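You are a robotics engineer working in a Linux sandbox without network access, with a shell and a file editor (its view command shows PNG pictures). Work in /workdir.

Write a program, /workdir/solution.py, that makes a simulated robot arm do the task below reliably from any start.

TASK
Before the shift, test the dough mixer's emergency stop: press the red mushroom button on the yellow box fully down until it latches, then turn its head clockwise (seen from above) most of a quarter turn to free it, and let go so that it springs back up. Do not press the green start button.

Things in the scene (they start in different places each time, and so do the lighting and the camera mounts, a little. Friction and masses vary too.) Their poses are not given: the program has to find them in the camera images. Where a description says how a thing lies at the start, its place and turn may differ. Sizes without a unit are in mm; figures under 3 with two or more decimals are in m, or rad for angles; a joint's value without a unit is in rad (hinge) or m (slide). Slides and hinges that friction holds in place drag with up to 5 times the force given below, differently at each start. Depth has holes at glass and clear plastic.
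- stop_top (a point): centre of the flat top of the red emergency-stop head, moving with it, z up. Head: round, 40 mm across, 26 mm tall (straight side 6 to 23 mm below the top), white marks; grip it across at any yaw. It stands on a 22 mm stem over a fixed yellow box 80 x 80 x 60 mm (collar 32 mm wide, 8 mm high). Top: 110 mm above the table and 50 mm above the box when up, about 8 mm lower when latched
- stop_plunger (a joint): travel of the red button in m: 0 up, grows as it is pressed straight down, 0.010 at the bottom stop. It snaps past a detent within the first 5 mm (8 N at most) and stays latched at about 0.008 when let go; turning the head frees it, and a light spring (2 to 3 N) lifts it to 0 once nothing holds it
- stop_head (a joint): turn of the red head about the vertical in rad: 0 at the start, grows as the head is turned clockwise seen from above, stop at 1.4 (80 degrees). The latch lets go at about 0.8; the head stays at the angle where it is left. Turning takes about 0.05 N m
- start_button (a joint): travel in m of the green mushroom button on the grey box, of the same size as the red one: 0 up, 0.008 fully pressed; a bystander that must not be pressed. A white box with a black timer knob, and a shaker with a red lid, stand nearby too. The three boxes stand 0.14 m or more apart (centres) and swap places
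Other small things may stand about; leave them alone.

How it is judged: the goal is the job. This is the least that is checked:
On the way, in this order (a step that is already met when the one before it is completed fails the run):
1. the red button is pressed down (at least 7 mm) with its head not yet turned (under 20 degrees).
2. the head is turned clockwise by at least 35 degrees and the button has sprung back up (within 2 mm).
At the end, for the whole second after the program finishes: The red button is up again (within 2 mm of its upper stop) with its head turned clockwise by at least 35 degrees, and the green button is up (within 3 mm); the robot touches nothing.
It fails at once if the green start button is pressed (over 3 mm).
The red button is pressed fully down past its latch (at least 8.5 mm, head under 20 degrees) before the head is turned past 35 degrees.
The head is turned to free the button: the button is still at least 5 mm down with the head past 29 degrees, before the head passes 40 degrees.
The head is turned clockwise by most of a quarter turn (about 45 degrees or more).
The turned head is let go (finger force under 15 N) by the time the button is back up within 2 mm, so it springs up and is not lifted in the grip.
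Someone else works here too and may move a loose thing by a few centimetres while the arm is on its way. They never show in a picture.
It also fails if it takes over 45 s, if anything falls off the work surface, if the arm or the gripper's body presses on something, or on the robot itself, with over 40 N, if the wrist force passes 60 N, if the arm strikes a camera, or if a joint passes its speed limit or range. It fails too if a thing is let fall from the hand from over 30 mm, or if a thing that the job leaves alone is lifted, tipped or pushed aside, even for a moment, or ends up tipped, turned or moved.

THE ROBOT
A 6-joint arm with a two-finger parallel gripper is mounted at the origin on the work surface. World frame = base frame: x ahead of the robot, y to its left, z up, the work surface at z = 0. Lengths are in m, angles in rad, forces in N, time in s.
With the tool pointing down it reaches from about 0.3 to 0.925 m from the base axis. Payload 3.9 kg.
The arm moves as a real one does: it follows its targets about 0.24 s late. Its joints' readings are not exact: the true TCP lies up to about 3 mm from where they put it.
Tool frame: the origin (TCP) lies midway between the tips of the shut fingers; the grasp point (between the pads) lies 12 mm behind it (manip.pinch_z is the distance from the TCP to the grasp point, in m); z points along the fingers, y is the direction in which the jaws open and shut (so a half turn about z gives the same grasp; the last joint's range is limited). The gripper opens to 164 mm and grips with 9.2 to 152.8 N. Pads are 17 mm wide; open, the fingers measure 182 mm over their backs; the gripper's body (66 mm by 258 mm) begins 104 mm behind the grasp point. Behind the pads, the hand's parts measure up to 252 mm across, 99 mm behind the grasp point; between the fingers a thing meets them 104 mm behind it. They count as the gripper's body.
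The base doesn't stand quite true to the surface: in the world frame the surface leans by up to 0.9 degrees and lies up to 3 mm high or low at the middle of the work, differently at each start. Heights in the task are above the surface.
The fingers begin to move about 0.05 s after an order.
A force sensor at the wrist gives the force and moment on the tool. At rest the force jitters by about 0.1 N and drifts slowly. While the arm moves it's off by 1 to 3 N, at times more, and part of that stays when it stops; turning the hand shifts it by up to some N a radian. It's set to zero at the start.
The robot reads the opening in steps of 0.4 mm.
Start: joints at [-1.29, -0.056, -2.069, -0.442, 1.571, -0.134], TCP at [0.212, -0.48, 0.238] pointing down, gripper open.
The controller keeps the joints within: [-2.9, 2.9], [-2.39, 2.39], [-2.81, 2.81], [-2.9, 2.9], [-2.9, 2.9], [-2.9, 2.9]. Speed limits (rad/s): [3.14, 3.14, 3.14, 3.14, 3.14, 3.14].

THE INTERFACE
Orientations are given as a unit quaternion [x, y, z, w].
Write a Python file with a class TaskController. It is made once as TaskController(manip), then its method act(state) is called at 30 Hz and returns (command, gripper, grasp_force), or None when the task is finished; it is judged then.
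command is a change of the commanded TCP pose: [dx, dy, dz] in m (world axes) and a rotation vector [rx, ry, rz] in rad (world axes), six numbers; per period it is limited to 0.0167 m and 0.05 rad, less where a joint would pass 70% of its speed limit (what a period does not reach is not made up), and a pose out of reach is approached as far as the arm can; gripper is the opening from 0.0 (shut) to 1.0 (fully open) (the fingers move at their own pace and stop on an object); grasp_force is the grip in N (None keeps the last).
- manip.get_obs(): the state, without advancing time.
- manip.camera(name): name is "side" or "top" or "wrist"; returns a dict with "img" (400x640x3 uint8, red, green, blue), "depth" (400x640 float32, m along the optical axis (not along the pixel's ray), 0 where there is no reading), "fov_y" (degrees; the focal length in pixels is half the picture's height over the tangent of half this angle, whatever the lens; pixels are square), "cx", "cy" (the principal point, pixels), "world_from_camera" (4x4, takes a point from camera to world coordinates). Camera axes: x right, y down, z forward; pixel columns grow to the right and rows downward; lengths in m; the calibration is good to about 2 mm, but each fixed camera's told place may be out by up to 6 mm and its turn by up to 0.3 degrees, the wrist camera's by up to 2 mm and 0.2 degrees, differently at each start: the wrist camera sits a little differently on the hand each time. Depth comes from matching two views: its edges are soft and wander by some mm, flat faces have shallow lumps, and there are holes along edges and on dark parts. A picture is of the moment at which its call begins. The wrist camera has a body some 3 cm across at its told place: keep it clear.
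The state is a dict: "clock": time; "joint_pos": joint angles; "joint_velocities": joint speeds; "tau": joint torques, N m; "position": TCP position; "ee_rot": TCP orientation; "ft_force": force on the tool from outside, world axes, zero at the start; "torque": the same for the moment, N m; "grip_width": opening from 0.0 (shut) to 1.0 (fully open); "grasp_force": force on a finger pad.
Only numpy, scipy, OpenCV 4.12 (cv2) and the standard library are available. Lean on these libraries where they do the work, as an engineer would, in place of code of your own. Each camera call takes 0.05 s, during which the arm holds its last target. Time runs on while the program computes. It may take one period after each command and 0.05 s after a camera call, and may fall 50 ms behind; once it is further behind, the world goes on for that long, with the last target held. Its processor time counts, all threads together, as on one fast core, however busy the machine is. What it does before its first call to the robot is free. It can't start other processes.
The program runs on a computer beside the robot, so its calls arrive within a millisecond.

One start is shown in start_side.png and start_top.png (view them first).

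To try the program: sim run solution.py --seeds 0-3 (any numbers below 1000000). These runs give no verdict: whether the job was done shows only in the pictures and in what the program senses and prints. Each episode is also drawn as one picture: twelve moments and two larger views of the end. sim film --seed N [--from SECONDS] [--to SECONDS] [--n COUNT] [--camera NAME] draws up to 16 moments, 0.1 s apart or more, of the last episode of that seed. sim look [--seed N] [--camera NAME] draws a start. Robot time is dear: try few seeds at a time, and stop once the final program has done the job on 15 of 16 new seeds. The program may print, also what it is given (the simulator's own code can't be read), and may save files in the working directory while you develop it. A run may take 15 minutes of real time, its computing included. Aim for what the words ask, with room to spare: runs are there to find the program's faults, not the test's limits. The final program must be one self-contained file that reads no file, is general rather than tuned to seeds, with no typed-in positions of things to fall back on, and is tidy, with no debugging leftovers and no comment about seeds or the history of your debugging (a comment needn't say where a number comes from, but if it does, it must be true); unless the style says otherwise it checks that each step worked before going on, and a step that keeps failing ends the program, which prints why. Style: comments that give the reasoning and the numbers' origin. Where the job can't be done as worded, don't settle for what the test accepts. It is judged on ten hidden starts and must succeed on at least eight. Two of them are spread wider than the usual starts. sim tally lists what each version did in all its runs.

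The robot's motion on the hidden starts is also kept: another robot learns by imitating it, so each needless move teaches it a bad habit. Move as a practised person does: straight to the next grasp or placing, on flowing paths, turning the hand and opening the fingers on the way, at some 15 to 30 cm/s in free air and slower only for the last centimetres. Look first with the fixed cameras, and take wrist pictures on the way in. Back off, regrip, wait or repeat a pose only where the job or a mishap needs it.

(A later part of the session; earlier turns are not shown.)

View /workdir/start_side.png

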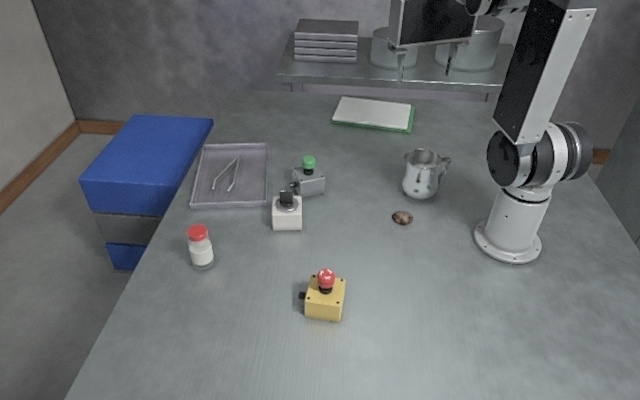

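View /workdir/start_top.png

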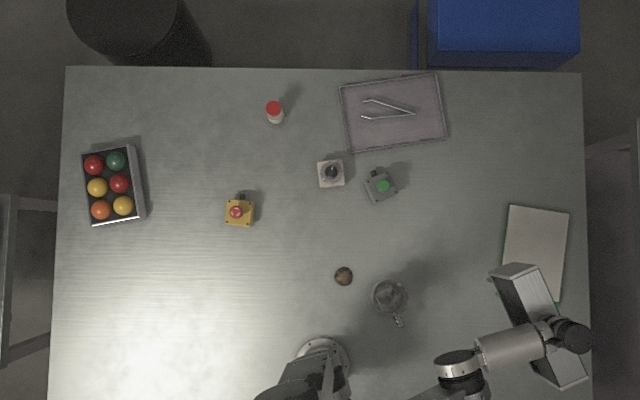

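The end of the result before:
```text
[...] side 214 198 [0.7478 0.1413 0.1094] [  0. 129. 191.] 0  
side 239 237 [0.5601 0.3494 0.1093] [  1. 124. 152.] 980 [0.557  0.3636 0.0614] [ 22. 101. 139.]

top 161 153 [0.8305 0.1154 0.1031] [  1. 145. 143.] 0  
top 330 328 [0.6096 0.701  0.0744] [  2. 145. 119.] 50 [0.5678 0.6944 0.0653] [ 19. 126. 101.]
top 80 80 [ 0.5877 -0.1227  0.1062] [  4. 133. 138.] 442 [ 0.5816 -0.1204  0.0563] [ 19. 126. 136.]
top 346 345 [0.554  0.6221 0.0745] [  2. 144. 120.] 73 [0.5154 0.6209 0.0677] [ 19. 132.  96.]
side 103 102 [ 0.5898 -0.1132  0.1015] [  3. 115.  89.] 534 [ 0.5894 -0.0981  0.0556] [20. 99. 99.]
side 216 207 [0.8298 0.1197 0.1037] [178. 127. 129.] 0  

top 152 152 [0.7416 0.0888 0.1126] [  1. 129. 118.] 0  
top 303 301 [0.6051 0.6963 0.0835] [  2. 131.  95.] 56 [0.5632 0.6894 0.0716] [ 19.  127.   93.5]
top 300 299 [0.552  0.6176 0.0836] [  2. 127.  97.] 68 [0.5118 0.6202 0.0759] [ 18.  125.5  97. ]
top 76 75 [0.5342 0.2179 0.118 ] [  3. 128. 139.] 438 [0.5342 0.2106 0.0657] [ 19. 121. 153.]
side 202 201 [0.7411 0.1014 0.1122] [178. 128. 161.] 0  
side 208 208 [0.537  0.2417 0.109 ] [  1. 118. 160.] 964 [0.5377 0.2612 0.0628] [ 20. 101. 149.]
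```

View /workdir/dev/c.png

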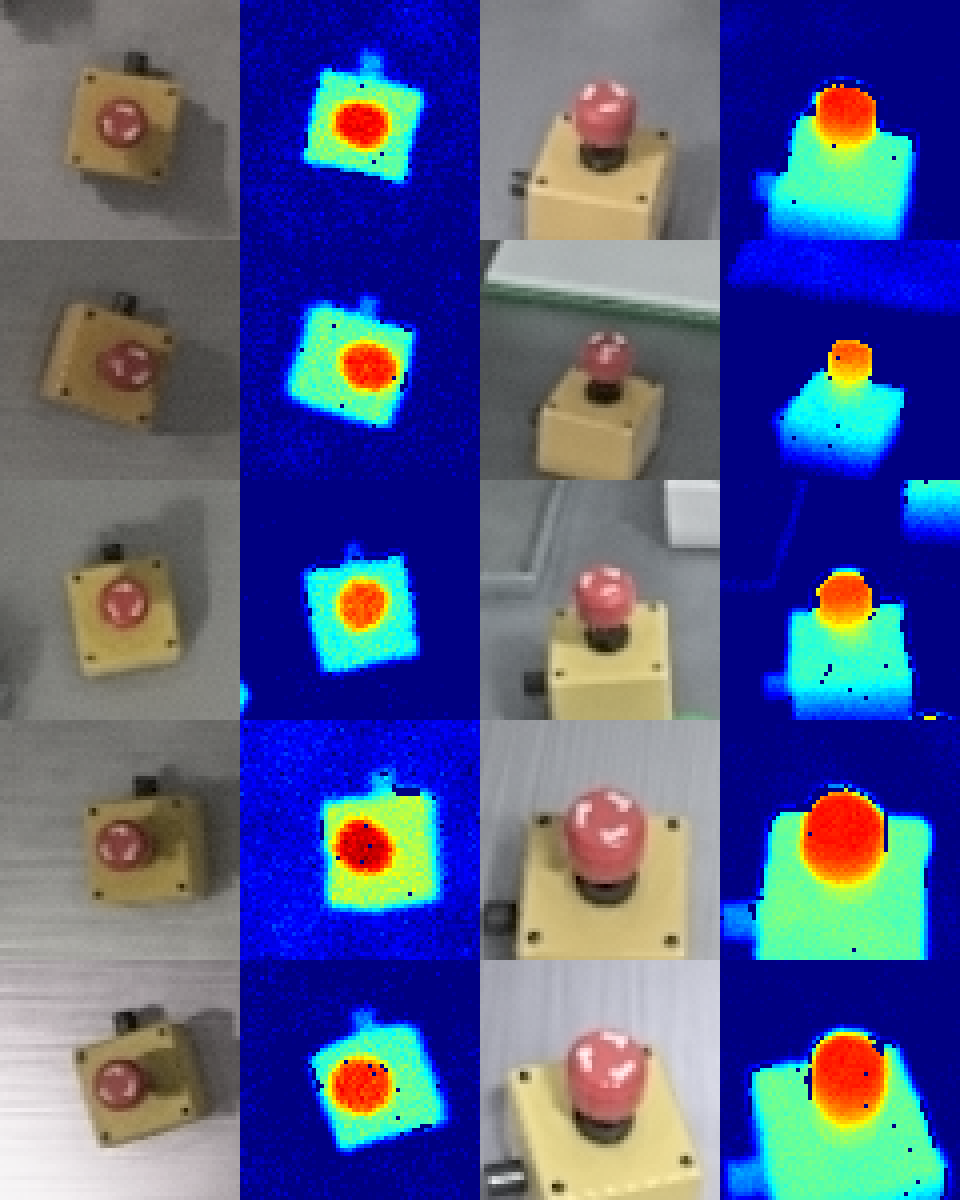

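```bash
cd /workdir; cat > solution.py <<'E'
"""Test an emergency stop: grip the red head, press it home, twist it free, let go."""
import cv2
import numpy as np
from scipy.interpolate import BPoly
from scipy.optimize import least_squares
from scipy.spatial.transform import Rotation

cv2.setNumThreads(1)

PERIOD = 1 / 30
MAX_STEP, MAX_TURN = 0.0165, 0.049
FULL_OPENING = 0.164
UP = np.array([0.0, 0.0, 1.0])
HEAD_RADIUS = 0.020
HEAD_SIDE = (0.006, 0.023)
HEAD_ABOVE_BOX = 0.050
STROKE = 0.010
GRIP_DEPTH = 0.022
CLEAR_OPENING = 0.075
CRUISE, CREEP, ACCEL = 0.28, 0.05, 0.6


class StepFailed(Exception):
    pass


def smoothstep(x):
    x = np.clip(x, 0.0, 1.0)
    return x * x * (3 - 2 * x)


def limited(v, most):
    return v * min(1.0, most / max(np.linalg.norm(v), 1e-12))


def pointing_down(yaw):
    return Rotation.from_euler("xz", [np.pi, yaw])


class View:
    def __init__(self, shot):
        self.depth = shot["depth"]
        self.focal = self.depth.shape[0] / 2 / np.tan(np.radians(shot["fov_y"]) / 2)
        self.centre = np.array([shot["cx"], shot["cy"]])
        self.rot = shot["world_from_camera"][:3, :3]
        self.origin = shot["world_from_camera"][:3, 3]
        hsv = cv2.cvtColor(shot["img"], cv2.COLOR_RGB2HSV)
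        self.red = cv2.inRange(hsv, (0, 75, 35), (8, 255, 255)) | cv2.inRange(hsv, (168, 75, 35), (180, 255, 255))
        self.yellow = cv2.inRange(hsv, (13, 60, 35), (38, 255, 255))

    def points(self, mask):
        rows, cols = np.nonzero((mask > 0) & (self.depth > 0))
        z = self.depth[rows, cols]
        xy = (np.column_stack([cols, rows]) - self.centre) / self.focal
        return np.column_stack([xy * z[:, None], z]) @ self.rot.T + self.origin, (z / self.focal) ** 2

    def pixels(self, points):
        local = (points - self.origin) @ self.rot
        return self.centre + self.focal * local[:, :2] / local[:, 2:]

    def find_head(self):
        yellow, yellow_area = self.points(self.yellow)
        blobs = cv2.morphologyEx(self.red, cv2.MORPH_CLOSE, np.ones((3, 3), np.uint8))
        best, best_area = None, 0.001
        for contour in cv2.findContours(blobs, cv2.RETR_EXTERNAL, cv2.CHAIN_APPROX_SIMPLE)[0]:
            hull = cv2.convexHull(contour)
            if cv2.contourArea(hull) < 30:
                continue
            points, area = self.points(cv2.fillConvexPoly(np.zeros_like(blobs), hull, 255))
            if not 0.0005 < area.sum() < 0.003:
                continue
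            top = np.append(np.median(points[:, :2], axis=0), np.percentile(points[:, 2], 80))
            offset = yellow - top
            box = (np.hypot(offset[:, 0], offset[:, 1]) < 0.06) & (abs(offset[:, 2] + HEAD_ABOVE_BOX) < 0.018)
            if yellow_area[box].sum() > best_area:
                best, best_area = (top, hull[:, 0], points), yellow_area[box].sum()
        return best and self.fit_head(*best)

    def fit_head(self, top, hull, points):
        angles = np.linspace(0, 2 * np.pi, 48, endpoint=False)
        circle = np.column_stack([np.cos(angles), np.sin(angles)])
        model = np.vstack([np.column_stack([HEAD_RADIUS * circle, np.full(len(circle), -d)]) for d in HEAD_SIDE])
        outline = (hull @ circle.T).max(axis=0)

        def misfit(p):
            return (self.pixels(model + [p[0], p[1], top[2]]) @ circle.T).max(axis=0) + p[2] - outline

        for _ in range(2):
            fit = least_squares(misfit, [top[0], top[1], 0.0], x_scale=[1e-3, 1e-3, 1.0], method="lm")
            top[:2] = fit.x[:2]
            flat = np.linalg.norm(points[:, :2] - top[:2], axis=1) < 0.010
            if flat.sum() > 5:
                top[2] = np.median(points[flat, 2])
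        self.info = (fit.x[2], np.std(fit.fun))
        return top if np.std(fit.fun) < 1.2 else None


class TaskController:
    def __init__(self, manip):
        self.manip = manip
        self.steps = self.job()
        self.sent = None
        self.opening, self.grip = FULL_OPENING, 30.0
        self.phase = ''

    def act(self, state):
        self.state = state
        if self.sent is None:
            self.pos = np.array(state["position"], float)
            rot = Rotation.from_quat(state["ee_rot"])
            x_axis = rot.apply([1, 0, 0])
            self.yaw = np.arctan2(x_axis[1], x_axis[0])
            self.sent = self.pos.copy(), rot
        try:
            next(self.steps)
        except StopIteration:
            return None
        except StepFailed as why:
            print("Stopped:", why)
            return None
        pos, rot = self.sent
        step = limited(self.pos - pos, MAX_STEP)
        turn = limited((pointing_down(self.yaw) * rot.inv()).as_rotvec(), MAX_TURN)
        self.sent = pos + step, Rotation.from_rotvec(turn) * rot
        return np.concatenate([step, turn]), self.opening / FULL_OPENING, self.grip

    @property
    def now(self):
        return self.state["clock"]

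    def during(self, seconds):
        start, share = self.now, 0.0
        while share < 1.0:
            share = min(1.0, (self.now - start + PERIOD) / seconds)
            yield share

    def look(self, name):
        return View(self.manip.camera(name)).find_head()

    def job(self):
        top = self.look("top")
        print('top', top, 'side', self.look('side'))
        yield
        top = yield from self.approach(top)
        self.phase = 'settle'
        for _ in self.during(0.5):
            yield
        self.zero = np.array(self.state["ft_force"])
        self.phase = 'close'
        self.opening, self.grip = 0.0, 20.0
        for _ in self.during(1.0):
            yield
        self.phase = 'comply'
        self.grip = 30.0
        for _ in self.during(0.8):
            self.comply()
            yield
        self.phase = 'press'
        z0 = self.pos[2]
        while self.force[2] < 15 and z0 - self.pos[2] < 0.016:
            self.pos[2] -= 0.01 * PERIOD
            self.comply()
            yield
        for _ in self.during(0.4):
            yield
        self.phase = 'ease'
        z1 = self.pos[2]
        for s in self.during(0.8):
            self.pos[2] = z1 + s * (z0 - 0.008 - z1)
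            yield
        for _ in self.during(0.4):
            yield
        self.phase = 'turn'
        yaw = self.yaw
        for s in self.during(1.5):
            self.yaw = yaw - 1.2 * smoothstep(s)
            self.comply()
            yield
        for _ in self.during(0.5):
            self.comply()
            yield
        self.phase = 'open'
        self.opening = CLEAR_OPENING
        for _ in self.during(0.5):
            yield
        self.phase = 'lift'
        z1 = self.pos[2]
        for s in self.during(0.7):
            self.pos[2] = z1 + 0.08 * smoothstep(s)
            yield
        for _ in self.during(0.4):
            yield
        print('end', self.look('wrist'))

    @property
    def force(self):
        return self.state["ft_force"] - self.zero

    def comply(self):
        self.pos[:2] += limited(self.force[:2] * 0.0003, 0.01) * PERIOD

    def approach(self, top):
        self.phase = 'approach'
        start, start_yaw = self.pos.copy(), self.yaw
        goal = top - GRIP_DEPTH * UP
        swing = np.arctan2(top[1], top[0]) - np.arctan2(start[1], start[0])
        above = np.array([top[0], top[1], start[2]])
        middle = (start + above) / 2
        middle[:2] *= max(1.0, 0.42 / np.linalg.norm(middle[:2]))
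        curve = BPoly(np.array([start, middle, above, above, top + 0.07 * UP, goal])[:, None, :], [0, 1])
        path = curve(np.linspace(0, 1, 400))
        along = np.append(0, np.cumsum(np.linalg.norm(np.diff(path, axis=0), axis=1)))
        left = along[-1] - along
        speed = np.minimum.reduce([np.full(len(path), CRUISE), np.sqrt(2 * ACCEL * along), np.sqrt(ACCEL * left)])
        times = np.append(0, np.cumsum(2 * np.diff(along) / (speed[1:] + speed[:-1])))
        looks = [0.14, 0.10, 0.07, 0.05, 0.03]
        shift, seen = np.zeros(3), top
        for share in self.during(times[-1]):
            t = share * times[-1]
            if looks and np.linalg.norm(self.state["position"] - top) < looks[0]:
                looks.pop(0)
                v = View(self.manip.camera('wrist')); found = v.find_head()
                print(round(self.now, 2), self.state['position'] - top, found, getattr(v, 'info', None))
                if found is not None:
                    seen = found
            shift += 0.3 * (seen - top - shift)
            self.pos = np.array([np.interp(t, times, axis) for axis in path.T]) + shift
            done = smoothstep(share / 0.8)
            self.yaw = start_yaw + swing * done
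            self.opening = FULL_OPENING + (CLEAR_OPENING - FULL_OPENING) * done
            yield
        return seen
E
cat > dev/mk.sh <<'E'
#!/bin/bash
# solution + logging wrapper
cd /workdir; cat solution.py dev/wrap.txt > dev/logged.py
E
chmod +x dev/mk.sh
cat > dev/wrap.txt <<'E'

import pickle as _pk
np.set_printoptions(precision=4,suppress=True,linewidth=150)
_T=TaskController
class _M:
    def __init__(s,m): s.m=m; s.shots=[]; s.pinch_z=m.pinch_z
    def get_obs(s): return s.m.get_obs()
    def camera(s,n):
        st=s.m.get_obs(); c=s.m.camera(n); s.shots.append((n,st,c)); return c
class TaskController(_T):
    def __init__(s,m):
        super().__init__(_M(m)); s.log=[]
    def act(s,st):
        r=super().act(st)
        g=s.steps; names=[]
        while g is not None and hasattr(g,'gi_code'): names.append(g.gi_code.co_name); g=g.gi_yieldfrom
        s.log.append(dict(st,cmd=s.sent[0].copy(),yaw=s.yaw,phase=getattr(s,'phase',names[-1]),open=s.opening,grip=s.grip))
        if r is None:
            p=s.manip.shots[0][2]['world_from_camera']; tag='%06d'%(int(abs(p[0,3])*1e7)%1000000)
            _pk.dump((s.log,s.manip.shots),open(f'/workdir/dev/log_{tag}.pkl','wb')); print('log',tag)
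        return r
E
dev/mk.sh; sim run dev/logged.py --seeds 0-1; ls pics
```

```text
seed 0: ran (14.77 s, 0.14 s of it while the program computed)
  peaks (forces smoothed over 0.04 s; joint_speed as a share of its limit): {'wrist_N': 33.93, 'joint_speed': 0.37}
  printed:
    top [0.5096 0.4036 0.1199] side [0.5019 0.4037 0.1112]
    3.63 [-0.0199 -0.083   0.1037] [0.5035 0.4014 0.1144] (np.float64(-1.2572169793392385), np.float64(0.1956829468842072))
    3.82 [-0.01   -0.0403  0.0903] [0.5036 0.4013 0.1144] (np.float64(-1.3419931844837936), np.float64(0.35481316042176975))
    3.97 [-0.0065 -0.0169  0.0653] [0.5033 0.4009 0.1145] (np.float64(-1.662124274601574), np.float64(0.49261554132519586))
    4.08 [-0.0055 -0.0078  0.0433] [0.5033 0.4007 0.1144] (np.float64(-1.915025244455921), np.float64(0.6509964730144361))
    4.31 [-0.0064 -0.0032  0.0101] [0.5034 0.4003 0.1144] (np.float64(-2.5457875569847452), np.float64(0.6351441099637798))
    end [0.5032 0.404  0.1144]
    log 034082
seed 1: ran (13.7 s)
  peaks (forces smoothed over 0.04 s; joint_speed as a share of its limit): {'wrist_N': 33.44, 'joint_speed': 0.37}
  printed:
    top [0.6109 0.0051 0.1031] side [ 0.6163 -0.0082  0.1043]
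    2.6 [-0.0435 -0.0536  0.1182] [ 0.6167 -0.0024  0.108 ] (np.float64(-1.417603873853002), np.float64(0.21568782301120154))
    2.82 [-0.014  -0.0193  0.0934] [ 0.6166 -0.0024  0.1079] (np.float64(-1.6941562868486004), np.float64(0.3482405929917834))
    2.97 [-0.0014 -0.0105  0.0663] [ 0.6163 -0.0026  0.1079] (np.float64(-1.9097346787556178), np.float64(0.4014116365049649))
    3.08 [ 0.0031 -0.0083  0.0454] [ 0.6159 -0.0028  0.1078] (np.float64(-2.1767244115118483), np.float64(0.49707982104842285))
    3.2 [ 0.0048 -0.0076  0.0271] [ 0.6158 -0.0027  0.1078] (np.float64(-2.2923888279943925), np.float64(0.4714697508011868))
    end [ 0.6193 -0.0015  0.1079]
    log 036369
seed 0 drawn, picture: /workdir/pics/film_10_0.png
seed 1 drawn, picture: /workdir/pics/film_10_1.png
2 run
film_10_0.png
film_10_1.png
```

```bash
cd /workdir; cat > dev/t.py <<'E'
import pickle,sys,numpy as np,cv2
from scipy.spatial.transform import Rotation as R
np.set_printoptions(precision=2,suppress=True,linewidth=200,floatmode='fixed',sign=' ')
log,shots=pickle.load(open(f'dev/log_{sys.argv[1]}.pkl','rb')); k=int(sys.argv[2])
ref=[l for l in log if l['phase']=='approach'][-1]['cmd']
for i,l in enumerate(log):
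    if i%k or (l['phase']=='approach' and np.linalg.norm(l['position']-ref)>.05): continue
    r=R.from_quat(l['ee_rot']); x=r.apply([1,0,0])
    print('%.2f %-8s'%(l['clock'],l['phase']),(l['cmd']-ref)*1e3,(l['position']-ref)*1e3,'F',l['ft_force'],'M',l['torque'],'y %.2f %.2f w %.1f g %.1f'%(l['yaw'],np.arctan2(x[1],x[0]),l['grip_width']*164,l['grasp_force']))
w=[c['img'][:300,160:480,::-1] for n,s,c in shots if n=='wrist']
while len(w)%3: w.append(w[0]*0)
cv2.imwrite('dev/w.png',cv2.resize(np.vstack([np.hstack(w[i:i+3]) for i in range(0,len(w),3)]),None,fx=1.6,fy=1.6))
E
python3 dev/t.py 034082 2
```

View /workdir/pics/film_10_0.png

View /workdir/dev/w.png

```text
0.00          [-291.93 -880.82  145.83] [-291.93 -880.82  145.83] F [ 0.00  0.00  0.00] M [-0.00 -0.00  0.00] y -1.16 -1.16 w 163.9 g 0.0
4.31 approach [ 0.09  0.40  6.54] [-0.19 -0.09 37.60] F [-1.45 -0.92 -2.18] M [-0.02  0.05  0.03] y 0.67 0.67 w 75.2 g 0.0
4.42 approach [ 0.03  0.12  0.68] [  0.23   0.55  30.83] F [-2.01 -1.07  0.23] M [-0.04  0.06  0.02] y 0.67 0.67 w 75.2 g 0.0
4.49 approach [ 0.00  0.00  0.00] [  0.86   0.96  25.51] F [-0.62 -0.22  1.59] M [ 0.00 -0.03  0.01] y 0.67 0.67 w 75.2 g 0.0
4.56 settle   [ 0.00  0.00  0.00] [  0.51   0.78  17.25] F [-0.73  0.09 -1.80] M [-0.03  0.03  0.02] y 0.67 0.67 w 75.2 g 0.0
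4.62 settle   [ 0.00  0.00  0.00] [-0.05  0.37 10.35] F [-0.92 -1.62 -1.46] M [-0.05  0.04  0.02] y 0.67 0.67 w 75.2 g 0.0
4.69 settle   [ 0.00  0.00  0.00] [-0.23  0.29  6.11] F [-1.72 -1.63 -0.68] M [-0.04  0.04  0.02] y 0.67 0.67 w 75.2 g 0.0
4.76 settle   [ 0.00  0.00  0.00] [-0.20  0.31  3.68] F [-1.36 -1.42 -0.80] M [-0.06  0.03  0.01] y 0.67 0.67 w 75.2 g 0.0
4.83 settle   [ 0.00  0.00  0.00] [-0.14  0.32  2.34] F [-1.35 -1.01 -0.72] M [-0.04  0.04  0.03] y 0.67 0.67 w 75.2 g 0.0
4.89 settle   [ 0.00  0.00  0.00] [-0.11  0.35  1.59] F [-1.30 -1.03 -0.31] M [-0.02  0.04  0.02] y 0.67 0.67 w 75.2 g 0.0
4.96 settle   [ 0.00  0.00  0.00] [-0.13  0.34  1.09] F [-1.48 -0.92 -0.32] M [-0.03  0.04  0.01] y 0.67 0.67 w 75.2 g 0.0
5.03 close    [ 0.00  0.00  0.00] [-0.11  0.30  0.83] F [-1.56 -0.94 -0.42] M [-0.03  0.05  0.02] y 0.67 0.67 w 75.2 g 0.0
5.09 close    [ 0.00  0.00  0.00] [-0.07  0.25  0.67] F [-1.48 -1.00 -0.32] M [-0.03  0.04  0.02] y 0.67 0.67 w 74.4 g 0.0
5.16 close    [ 0.00  0.00  0.00] [-0.06  0.13  0.50] F [-1.81 -1.26 -0.38] M [-0.03  0.05  0.02] y 0.67 0.67 w 68.0 g 0.0
5.22 close    [ 0.00  0.00  0.00] [-0.03  0.04  0.42] F [-1.45 -1.22 -0.04] M [-0.05  0.04  0.02] y 0.67 0.67 w 58.9 g 0.0
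5.29 close    [ 0.00  0.00  0.00] [ 0.07 -0.02  0.39] F [-1.51 -1.24  0.04] M [-0.04  0.05  0.01] y 0.67 0.67 w 49.3 g 0.0
5.36 close    [ 0.00  0.00  0.00] [ 0.02 -0.03  0.35] F [-2.74  0.37  0.76] M [ 0.32  0.33  0.02] y 0.67 0.67 w 39.4 g 4.7
5.42 close    [ 0.00  0.00  0.00] [ 0.03  0.06  0.40] F [-2.30 -0.35  0.47] M [ 0.19  0.28  0.03] y 0.67 0.67 w 39.4 g 20.0
5.49 close    [ 0.00  0.00  0.00] [-0.01  0.05  0.34] F [-2.30 -0.30  0.65] M [ 0.19  0.27  0.02] y 0.67 0.67 w 39.4 g 20.0
5.56 close    [ 0.00  0.00  0.00] [-0.07  0.06  0.33] F [-2.33 -0.27  0.54] M [ 0.20  0.29  0.02] y 0.67 0.67 w 39.4 g 20.0
5.62 close    [ 0.00  0.00  0.00] [-0.06  0.05  0.31] F [-2.43 -0.10  0.54] M [ 0.19  0.28  0.03] y 0.67 0.67 w 39.4 g 20.0
5.69 close    [ 0.00  0.00  0.00] [-0.00  0.02  0.35] F [-2.42 -0.34  1.26] M [ 0.18  0.29  0.03] y 0.67 0.67 w 39.4 g 20.0
5.76 close    [ 0.00  0.00  0.00] [ 0.00  0.06  0.33] F [-2.37 -0.38  1.23] M [ 0.18  0.32  0.02] y 0.67 0.67 w 39.4 g 20.0
5.83 close    [ 0.00  0.00  0.00] [ 0.03  0.05  0.35] F [-2.41 -0.36  1.33] M [ 0.17  0.31  0.02] y 0.67 0.67 w 39.4 g 20.0
5.89 close    [ 0.00  0.00  0.00] [ 0.02  0.11  0.40] F [-2.58 -0.37  1.48] M [ 0.16  0.31  0.02] y 0.67 0.67 w 39.4 g 20.0
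5.96 close    [ 0.00  0.00  0.00] [ 0.00  0.11  0.36] F [-2.52 -0.24  1.39] M [ 0.17  0.32  0.01] y 0.67 0.67 w 39.4 g 20.0
6.03 comply   [-0.01  0.01  0.00] [ 0.02  0.04  0.31] F [-2.63  0.06  1.69] M [ 0.27  0.41  0.03] y 0.67 0.67 w 39.4 g 20.0
6.09 comply   [-0.03  0.03  0.00] [ 0.03  0.04  0.35] F [-2.67  0.05  1.57] M [ 0.29  0.42  0.03] y 0.67 0.67 w 39.0 g 30.0
6.16 comply   [-0.06  0.05  0.00] [ 0.04  0.03  0.32] F [-2.72  0.21  1.58] M [ 0.31  0.43  0.03] y 0.67 0.67 w 39.0 g 30.0
6.22 comply   [-0.08  0.07  0.00] [-0.01  0.02  0.30] F [-2.80  0.14  1.38] M [ 0.31  0.42  0.02] y 0.67 0.67 w 39.0 g 30.0
6.29 comply   [-0.11  0.10  0.00] [ 0.03  0.08  0.38] F [-2.77  0.01  1.53] M [ 0.31  0.43  0.03] y 0.67 0.67 w 39.0 g 30.0
6.36 comply   [-0.12  0.12  0.00] [ 0.00 -0.00  0.31] F [-2.42  0.21  1.37] M [ 0.34  0.34  0.03] y 0.67 0.67 w 39.0 g 30.0
6.42 comply   [-0.14  0.14  0.00] [-0.03  0.03  0.28] F [-2.32  0.32  1.40] M [ 0.36  0.31  0.02] y 0.67 0.67 w 39.0 g 30.0
6.49 comply   [-0.16  0.17  0.00] [-0.01  0.00  0.27] F [-2.34  0.45  1.50] M [ 0.40  0.33  0.02] y 0.67 0.67 w 39.0 g 30.0
6.56 comply   [-0.17  0.19  0.00] [-0.03  0.02  0.29] F [-2.36  0.35  1.48] M [ 0.42  0.32  0.03] y 0.67 0.67 w 39.0 g 30.0
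6.62 comply   [-0.19  0.23  0.00] [-0.03  0.01  0.29] F [-2.59  0.64  1.65] M [ 0.46  0.36  0.03] y 0.67 0.67 w 39.0 g 30.0
6.69 comply   [-0.21  0.26  0.00] [-0.02 -0.02  0.27] F [-2.43  0.69  1.63] M [ 0.45  0.37  0.03] y 0.67 0.67 w 39.0 g 30.0
6.76 comply   [-0.23  0.29  0.00] [-0.02 -0.01  0.24] F [-2.57  0.78  1.70] M [ 0.50  0.39  0.05] y 0.67 0.67 w 39.0 g 30.0
6.83 press    [-0.24  0.33 -0.33] [ 0.02 -0.02  0.30] F [-2.46  0.83  1.65] M [ 0.51  0.38  0.03] y 0.67 0.67 w 39.0 g 30.0
6.89 press    [-0.27  0.36 -1.00] [-0.02 -0.03  0.24] F [-2.62  0.83  1.81] M [ 0.55  0.43  0.05] y 0.67 0.67 w 39.0 g 30.0
6.96 press    [-0.29  0.40 -1.67] [-0.01  0.01  0.23] F [-2.84  0.89  1.61] M [ 0.55  0.43  0.05] y 0.67 0.67 w 39.0 g 30.0
7.03 press    [-0.32  0.44 -2.33] [-0.01 -0.03 -0.01] F [-2.81  0.83  1.51] M [ 0.57  0.48  0.05] y 0.67 0.67 w 39.0 g 30.0
7.09 press    [-0.36  0.48 -3.00] [ 0.03 -0.01 -0.44] F [-4.50  0.82  4.64] M [ 0.49  0.83  0.07] y 0.67 0.67 w 39.0 g 30.0
7.16 press    [-0.45  0.49 -3.67] [ 0.15  0.15 -0.69] F [-5.63 -0.07  7.41] M [ 0.15  1.23  0.07] y 0.67 0.67 w 39.0 g 30.0
7.22 press    [-0.52  0.51 -4.33] [ 0.11  0.17 -1.19] F [-5.33 -0.25  6.03] M [ 0.14  1.15  0.07] y 0.67 0.67 w 39.0 g 30.0
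7.29 press    [-0.59  0.52 -5.00] [ 0.02  0.09 -1.94] F [-4.74 -0.16  4.55] M [ 0.21  0.94  0.07] y 0.67 0.67 w 39.0 g 30.0
7.36 press    [-0.64  0.54 -5.67] [-0.06  0.07 -2.65] F [-3.94 -0.22  4.17] M [ 0.27  0.78  0.06] y 0.67 0.67 w 39.0 g 30.0
7.42 press    [-0.68  0.56 -6.33] [-0.12  0.07 -3.37] F [-3.68  0.12  3.32] M [ 0.28  0.61  0.05] y 0.67 0.67 w 39.0 g 30.0
7.49 press    [-0.71  0.58 -7.00] [-0.17  0.08 -4.08] F [-2.74  0.16  3.24] M [ 0.28  0.45  0.03] y 0.67 0.67 w 39.0 g 30.0
7.56 press    [-0.72  0.60 -7.67] [-0.24  0.06 -4.80] F [-1.97  0.34  2.48] M [ 0.27  0.28  0.05] y 0.67 0.67 w 39.0 g 30.0
7.62 press    [-0.73  0.63 -8.33] [-0.34  0.05 -5.54] F [-1.72  0.27  1.51] M [ 0.25  0.13  0.03] y 0.67 0.67 w 39.0 g 30.0
7.69 press    [-0.72  0.65 -9.00] [-0.31  0.05 -6.23] F [-1.19  0.32  1.53] M [ 0.21 -0.00  0.03] y 0.67 0.67 w 39.0 g 30.0
7.76 press    [-0.71  0.68 -9.67] [-0.38  0.03 -6.92] F [-0.67  0.29  0.86] M [ 0.18 -0.16  0.03] y 0.67 0.67 w 39.0 g 30.0
7.83 press    [ -0.68   0.70 -10.33] [-0.40  0.03 -7.61] F [-0.16  0.05 -0.12] M [ 0.15 -0.28  0.04] y 0.67 0.67 w 39.0 g 30.0
7.89 press    [ -0.64   0.71 -11.00] [-0.24  0.16 -8.08] F [ 0.03 -0.35  2.90] M [ 0.07 -0.24  0.03] y 0.67 0.67 w 39.0 g 30.0
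7.96 press    [ -0.63   0.71 -11.67] [-0.22  0.25 -8.65] F [-0.83 -1.17  2.55] M [-0.11 -0.16  0.02] y 0.67 0.67 w 39.0 g 30.0
8.03 press    [ -0.61   0.70 -12.33] [-0.24  0.23 -9.35] F [-0.46 -1.29  2.51] M [-0.16 -0.24  0.04] y 0.67 0.67 w 39.0 g 30.0
8.09 press    [ -0.60   0.69 -13.00] [-0.04  0.36 -9.77] F [-1.51 -1.68  8.44] M [-0.35  0.08  0.04] y 0.67 0.67 w 39.0 g 30.0
8.16 press    [ -0.64   0.64 -13.67] [ 0.31  0.62 -9.89] F [-4.57 -3.98 13.61] M [-0.85  0.88  0.03] y 0.67 0.67 w 39.0 g 30.0
8.22 press    [ -0.64   0.64 -13.67] [  0.58   0.85 -10.04] F [-7.15 -5.56 19.47] M [-1.27  1.58  0.04] y 0.67 0.67 w 39.0 g 30.0
8.29 press    [ -0.64   0.64 -13.67] [  0.90   1.08 -10.10] F [-9.17 -6.98 24.05] M [-1.60  2.20  0.04] y 0.67 0.67 w 39.0 g 30.0
8.36 press    [ -0.64   0.64 -13.67] [  1.14   1.24 -10.14] F [-10.78  -8.39  27.26] M [-1.87  2.55  0.05] y 0.67 0.67 w 39.0 g 30.0
8.43 press    [ -0.64   0.64 -13.67] [  1.28   1.32 -10.20] F [-11.60  -8.73  29.02] M [-2.03  2.78  0.05] y 0.67 0.67 w 39.0 g 30.0
8.49 press    [ -0.64   0.64 -13.67] [  1.34   1.38 -10.22] F [-11.75  -9.14  29.83] M [-2.13  2.85  0.04] y 0.67 0.67 w 39.0 g 30.0
8.56 press    [ -0.64   0.64 -13.67] [  1.40   1.45 -10.23] F [-12.10  -9.07  30.59] M [-2.17  2.96  0.04] y 0.67 0.67 w 39.0 g 30.0
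8.62 ease     [ -0.64   0.64 -13.43] [  1.38   1.45 -10.26] F [-12.37  -9.42  30.69] M [-2.20  3.01  0.05] y 0.67 0.67 w 39.0 g 30.0
8.69 ease     [ -0.64   0.64 -12.96] [  1.43   1.47 -10.21] F [-12.56  -9.27  31.01] M [-2.18  3.05  0.04] y 0.67 0.67 w 39.0 g 30.0
8.76 ease     [ -0.64   0.64 -12.49] [  1.39   1.46 -10.28] F [-12.48  -9.21  30.98] M [-2.21  3.05  0.03] y 0.67 0.67 w 39.0 g 30.0
8.82 ease     [ -0.64   0.64 -12.01] [  1.41   1.47 -10.24] F [-12.57  -9.34  30.92] M [-2.20  3.04  0.04] y 0.67 0.67 w 39.0 g 30.0
8.89 ease     [ -0.64   0.64 -11.54] [  1.40   1.44 -10.26] F [-12.52  -9.31  31.23] M [-2.19  3.03  0.04] y 0.67 0.67 w 39.0 g 30.0
8.96 ease     [ -0.64   0.64 -11.07] [  1.27   1.35 -10.27] F [-11.55  -9.12  30.10] M [-2.08  2.76  0.04] y 0.67 0.67 w 39.0 g 30.0
9.03 ease     [ -0.64   0.64 -10.60] [  1.07   1.22 -10.14] F [-10.04  -8.30  27.36] M [-1.88  2.29  0.04] y 0.67 0.67 w 39.0 g 30.0
9.09 ease     [ -0.64   0.64 -10.12] [  0.81   1.06 -10.11] F [-8.40 -7.36 24.13] M [-1.66  1.76  0.05] y 0.67 0.67 w 39.0 g 30.0
9.16 ease     [-0.64  0.64 -9.65] [  0.58   0.90 -10.05] F [-6.06 -5.91 20.74] M [-1.35  1.24  0.03] y 0.67 0.67 w 39.0 g 30.0
9.22 ease     [-0.64  0.64 -9.18] [ 0.34  0.74 -9.95] F [-4.49 -5.01 17.27] M [-1.05  0.72  0.02] y 0.67 0.67 w 39.0 g 30.0
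9.29 ease     [-0.64  0.64 -8.71] [ 0.10  0.54 -9.93] F [-2.21 -3.70 13.73] M [-0.75  0.19  0.02] y 0.67 0.67 w 39.0 g 30.0
9.36 ease     [-0.64  0.64 -8.24] [-0.11  0.38 -9.83] F [-0.45 -2.21  9.90] M [-0.47 -0.28  0.02] y 0.67 0.67 w 39.0 g 30.0
9.43 ease     [-0.64  0.64 -8.00] [-0.35  0.20 -9.80] F [ 0.99 -1.41  6.23] M [-0.20 -0.73  0.01] y 0.67 0.67 w 39.0 g 30.0
9.49 ease     [-0.64  0.64 -8.00] [-0.57  0.03 -9.76] F [ 2.63 -0.51  2.34] M [ 0.08 -1.23  0.01] y 0.67 0.67 w 39.0 g 30.0
9.56 ease     [-0.64  0.64 -8.00] [-0.58  0.04 -9.35] F [ 3.40 -0.23  2.42] M [ 0.12 -1.36  0.01] y 0.67 0.67 w 39.0 g 30.0
9.62 ease     [-0.64  0.64 -8.00] [-0.62  0.04 -8.97] F [ 3.32 -0.40  2.74] M [ 0.08 -1.29  0.01] y 0.67 0.67 w 39.0 g 30.0
9.69 ease     [-0.64  0.64 -8.00] [-0.53  0.07 -8.59] F [ 2.94 -0.72  2.47] M [ 0.05 -1.25  0.01] y 0.67 0.67 w 39.0 g 30.0
9.76 ease     [-0.64  0.64 -8.00] [-0.56  0.11 -8.35] F [ 2.72 -1.03  2.46] M [ 0.02 -1.22  0.01] y 0.67 0.67 w 39.0 g 30.0
9.82 turn     [-0.60  0.64 -8.00] [-0.52  0.11 -8.17] F [ 2.78 -1.11  2.40] M [-0.02 -1.18 -0.00] y 0.67 0.67 w 39.0 g 30.0
9.89 turn     [-0.52  0.63 -8.00] [-0.52  0.13 -8.05] F [ 2.47 -1.54  2.51] M [-0.14 -1.24  0.01] y 0.65 0.67 w 39.0 g 30.0
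9.96 turn     [-0.43  0.62 -8.00] [-0.54  0.13 -8.01] F [ 2.75 -1.82  2.28] M [-0.24 -1.28  0.04] y 0.63 0.67 w 39.0 g 30.0
10.03 turn     [-0.35  0.61 -8.00] [-0.54  0.19 -7.95] F [ 2.51 -1.47  1.38] M [-0.30 -1.29  0.16] y 0.59 0.67 w 39.0 g 30.0
10.09 turn     [-0.26  0.60 -8.00] [-0.53  0.20 -7.96] F [ 2.99 -1.54  1.87] M [-0.35 -1.26  0.15] y 0.54 0.65 w 39.0 g 30.0
10.16 turn     [-0.17  0.59 -8.00] [-0.54  0.24 -7.94] F [ 2.51 -1.15  0.88] M [-0.40 -1.23  0.16] y 0.49 0.64 w 39.0 g 30.0
10.22 turn     [-0.10  0.59 -8.00] [-0.60  0.32 -7.93] F [ 1.48 -1.23  0.83] M [-0.34 -1.14  0.17] y 0.43 0.61 w 39.0 g 30.0
10.29 turn     [-0.04  0.58 -8.00] [-0.66  0.35 -8.00] F [ 2.14 -1.43  0.33] M [-0.23 -1.08  0.16] y 0.36 0.57 w 39.0 g 30.0
10.36 turn     [ 0.04  0.57 -8.00] [-0.72  0.42 -7.98] F [ 1.80 -1.72  0.06] M [-0.17 -0.97  0.17] y 0.29 0.52 w 39.0 g 30.0
10.43 turn     [ 0.10  0.58 -8.00] [-0.72  0.56 -7.89] F [ 1.61 -0.46  0.69] M [-0.07 -0.81  0.16] y 0.21 0.47 w 39.0 g 30.0
10.49 turn     [ 0.15  0.59 -8.00] [-0.80  0.66 -7.91] F [ 1.12 -0.89  0.28] M [ 0.05 -0.66  0.18] y 0.13 0.41 w 39.0 g 30.0
10.56 turn     [ 0.20  0.61 -8.00] [-0.83  0.84 -7.86] F [ 1.15  0.50 -0.54] M [ 0.23 -0.59  0.17] y 0.05 0.34 w 39.0 g 30.0
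10.62 turn     [ 0.26  0.64 -8.00] [-0.96  0.92 -7.92] F [ 1.51  0.48 -1.13] M [ 0.44 -0.60  0.17] y -0.03 0.27 w 39.0 g 30.0
10.69 turn     [ 0.32  0.68 -8.00] [-1.00  1.12 -7.85] F [ 1.32  1.50  0.02] M [ 0.62 -0.46  0.17] y -0.11 0.20 w 39.0 g 30.0
10.76 turn     [ 0.35  0.73 -8.00] [-1.06  1.29 -7.82] F [-0.74  1.68 -0.57] M [ 0.81 -0.39  0.19] y -0.18 0.12 w 39.0 g 30.0
10.82 turn     [ 0.37  0.79 -8.00] [-1.06  1.45 -7.73] F [-0.04  2.08 -2.27] M [ 1.02 -0.41  0.19] y -0.25 0.04 w 39.0 g 30.0
10.89 turn     [ 0.40  0.87 -8.00] [-1.01  1.57 -7.66] F [ 0.63  2.97 -1.54] M [ 1.11 -0.33  0.16] y -0.32 -0.04 w 39.0 g 30.0
10.96 turn     [ 0.44  0.95 -8.00] [-0.89  1.81 -7.44] F [ 0.87  3.83  0.27] M [ 1.18 -0.27  0.16] y -0.38 -0.11 w 39.0 g 30.0
11.03 turn     [ 0.46  1.03 -8.00] [-0.65  1.97 -7.22] F [-0.91  2.79  2.96] M [ 1.06  0.04  0.16] y -0.43 -0.18 w 39.0 g 30.0
11.09 turn     [ 0.47  1.12 -8.00] [-0.62  2.14 -7.14] F [-1.28  2.72  2.15] M [ 1.09  0.11  0.17] y -0.47 -0.25 w 39.0 g 30.0
11.16 turn     [ 0.46  1.22 -8.00] [-0.57  2.26 -7.02] F [-2.02  4.79  1.53] M [ 1.17  0.07  0.17] y -0.50 -0.31 w 39.0 g 30.0
11.22 turn     [ 0.46  1.33 -8.00] [-0.52  2.39 -6.95] F [-1.15  4.49  2.32] M [ 1.18  0.06  0.16] y -0.52 -0.37 w 39.0 g 30.0
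11.29 turn     [ 0.45  1.42 -8.00] [-0.49  2.52 -6.86] F [-1.74  3.77  2.37] M [ 1.16  0.05  0.16] y -0.53 -0.42 w 39.0 g 30.0
11.36 turn     [ 0.45  1.52 -8.00] [-0.46  2.62 -6.85] F [-1.22  3.91  2.27] M [ 1.17 -0.01  0.17] y -0.53 -0.46 w 39.0 g 30.0
11.43 turn     [ 0.47  1.61 -8.00] [-0.45  2.65 -6.86] F [-0.54  3.28  1.24] M [ 1.11 -0.04  0.16] y -0.53 -0.48 w 39.0 g 30.0
11.49 turn     [ 0.49  1.71 -8.00] [-0.41  2.75 -6.84] F [-0.94  4.00  1.52] M [ 1.02 -0.01  0.17] y -0.53 -0.50 w 39.0 g 30.0
11.56 turn     [ 0.50  1.81 -8.00] [-0.37  2.75 -7.01] F [-1.14  4.37  2.47] M [ 1.23  0.02  0.15] y -0.53 -0.51 w 39.0 g 30.0
11.62 turn     [ 0.50  1.93 -8.00] [-0.28  2.73 -7.16] F [-1.71  4.92  2.73] M [ 1.41  0.17  0.16] y -0.53 -0.52 w 39.0 g 30.0
11.69 turn     [ 0.50  2.05 -8.00] [-0.19  2.70 -7.31] F [-1.78  5.09  2.65] M [ 1.52  0.21  0.16] y -0.53 -0.52 w 39.0 g 30.0
11.76 turn     [ 0.50  2.16 -8.00] [-0.20  2.72 -7.42] F [-1.59  4.85  2.54] M [ 1.45  0.21  0.16] y -0.53 -0.53 w 39.0 g 30.0
11.82 open     [ 0.50  2.22 -8.00] [-0.19  2.80 -7.44] F [-1.60  4.68  2.53] M [ 1.36  0.24  0.16] y -0.53 -0.53 w 39.0 g 30.0
11.89 open     [ 0.50  2.22 -8.00] [-0.09  2.69 -7.51] F [-1.07  3.25  1.45] M [ 0.86  0.12  0.03] y -0.53 -0.53 w 39.8 g 1.1
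11.96 open     [ 0.50  2.22 -8.00] [ 0.24  1.40 -8.05] F [ 0.02 -0.61 -0.67] M [-0.07 -0.00 -0.00] y -0.53 -0.53 w 46.2 g 0.0
12.03 open     [ 0.50  2.22 -8.00] [ 0.27  1.30 -8.19] F [-0.71 -0.35 -0.48] M [-0.02  0.01  0.00] y -0.53 -0.53 w 55.3 g 0.0
12.09 open     [ 0.50  2.22 -8.00] [ 0.23  1.27 -8.27] F [-0.49  0.01 -0.20] M [-0.01  0.02  0.01] y -0.53 -0.53 w 64.9 g 0.0
12.16 open     [ 0.50  2.22 -8.00] [ 0.24  1.34 -8.27] F [-0.65  0.09 -0.45] M [-0.01  0.02 -0.00] y -0.53 -0.53 w 72.4 g 0.0
12.22 open     [ 0.50  2.22 -8.00] [ 0.31  1.39 -8.20] F [-0.76  0.09 -0.24] M [-0.00 -0.00 -0.00] y -0.53 -0.53 w 74.4 g 0.0
12.29 open     [ 0.50  2.22 -8.00] [ 0.34  1.54 -8.09] F [-0.92  0.17 -0.29] M [ 0.01  0.02  0.01] y -0.53 -0.53 w 74.8 g 0.0
12.36 lift     [ 0.50  2.22 -5.96] [ 0.36  1.65 -8.06] F [-0.76  0.22 -0.33] M [ 0.01  0.03  0.01] y -0.53 -0.53 w 74.8 g 0.0
12.43 lift     [ 0.50  2.22 -0.40] [ 0.37  1.72 -8.02] F [-0.96  0.28 -0.38] M [ 0.00  0.04  0.02] y -0.53 -0.53 w 74.8 g 0.0
12.49 lift     [ 0.50  2.22  7.86] [ 0.50  1.89 -7.75] F [-0.53  0.55 -0.73] M [ 0.01 -0.02 -0.01] y -0.53 -0.53 w 75.2 g 0.0
12.56 lift     [  0.50   2.22  17.98] [ 0.34  1.84 -6.17] F [-0.81  0.79 -1.42] M [ 0.00  0.03  0.01] y -0.53 -0.53 w 75.2 g 0.0
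12.62 lift     [  0.50   2.22  29.15] [ 0.27  1.81 -2.30] F [-1.11  0.14 -1.52] M [-0.01  0.03  0.00] y -0.53 -0.53 w 75.2 g 0.0
12.69 lift     [  0.50   2.22  40.52] [ 0.44  1.91  4.06] F [-1.25 -0.28 -1.26] M [-0.01  0.02  0.00] y -0.53 -0.53 w 75.2 g 0.0
12.76 lift     [  0.50   2.22  51.25] [  0.61   2.07  12.25] F [-1.19  0.09 -0.48] M [ 0.00  0.02  0.01] y -0.53 -0.53 w 75.2 g 0.0
12.82 lift     [  0.50   2.22  60.55] [  0.84   2.15  21.63] F [-0.85 -0.20 -0.63] M [ 0.00  0.01  0.02] y -0.53 -0.53 w 75.2 g 0.0
12.89 lift     [  0.50   2.22  67.57] [  1.03   2.29  31.78] F [-1.30 -0.49 -0.51] M [-0.00  0.01 -0.00] y -0.53 -0.53 w 75.2 g 0.0
12.96 lift     [  0.50   2.22  71.47] [  1.14   2.39  41.85] F [-0.51 -0.32  1.09] M [-0.00 -0.00  0.01] y -0.53 -0.53 w 75.2 g 0.0
13.03 lift     [  0.50   2.22  72.00] [  1.23   2.44  51.26] F [-0.51 -1.18  0.57] M [ 0.00  0.03  0.00] y -0.53 -0.53 w 75.2 g 0.0
13.09 lift     [  0.50   2.22  72.00] [  1.30   2.48  59.09] F [-0.36  0.33  0.72] M [-0.00  0.03  0.01] y -0.53 -0.53 w 75.2 g 0.0
13.16 lift     [  0.50   2.22  72.00] [  1.22   2.43  64.54] F [-0.33  0.08  1.36] M [ 0.00  0.01  0.01] y -0.53 -0.53 w 75.2 g 0.0
13.22 lift     [  0.50   2.22  72.00] [  1.04   2.29  67.85] F [-0.93 -0.39  0.50] M [-0.01  0.02  0.01] y -0.53 -0.53 w 75.2 g 0.0
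13.29 lift     [  0.50   2.22  72.00] [  0.73   2.17  69.57] F [-0.81 -0.33 -0.23] M [-0.01  0.03 -0.00] y -0.53 -0.53 w 75.2 g 0.0
13.36 lift     [  0.50   2.22  72.00] [  0.59   2.10  70.61] F [-0.92 -0.09  0.05] M [-0.01  0.02  0.01] y -0.53 -0.53 w 75.2 g 0.0
13.43 lift     [  0.50   2.22  72.00] [  0.54   1.98  71.14] F [-1.08  0.37  0.13] M [ 0.01  0.03  0.01] y -0.53 -0.53 w 75.2 g 0.0
```

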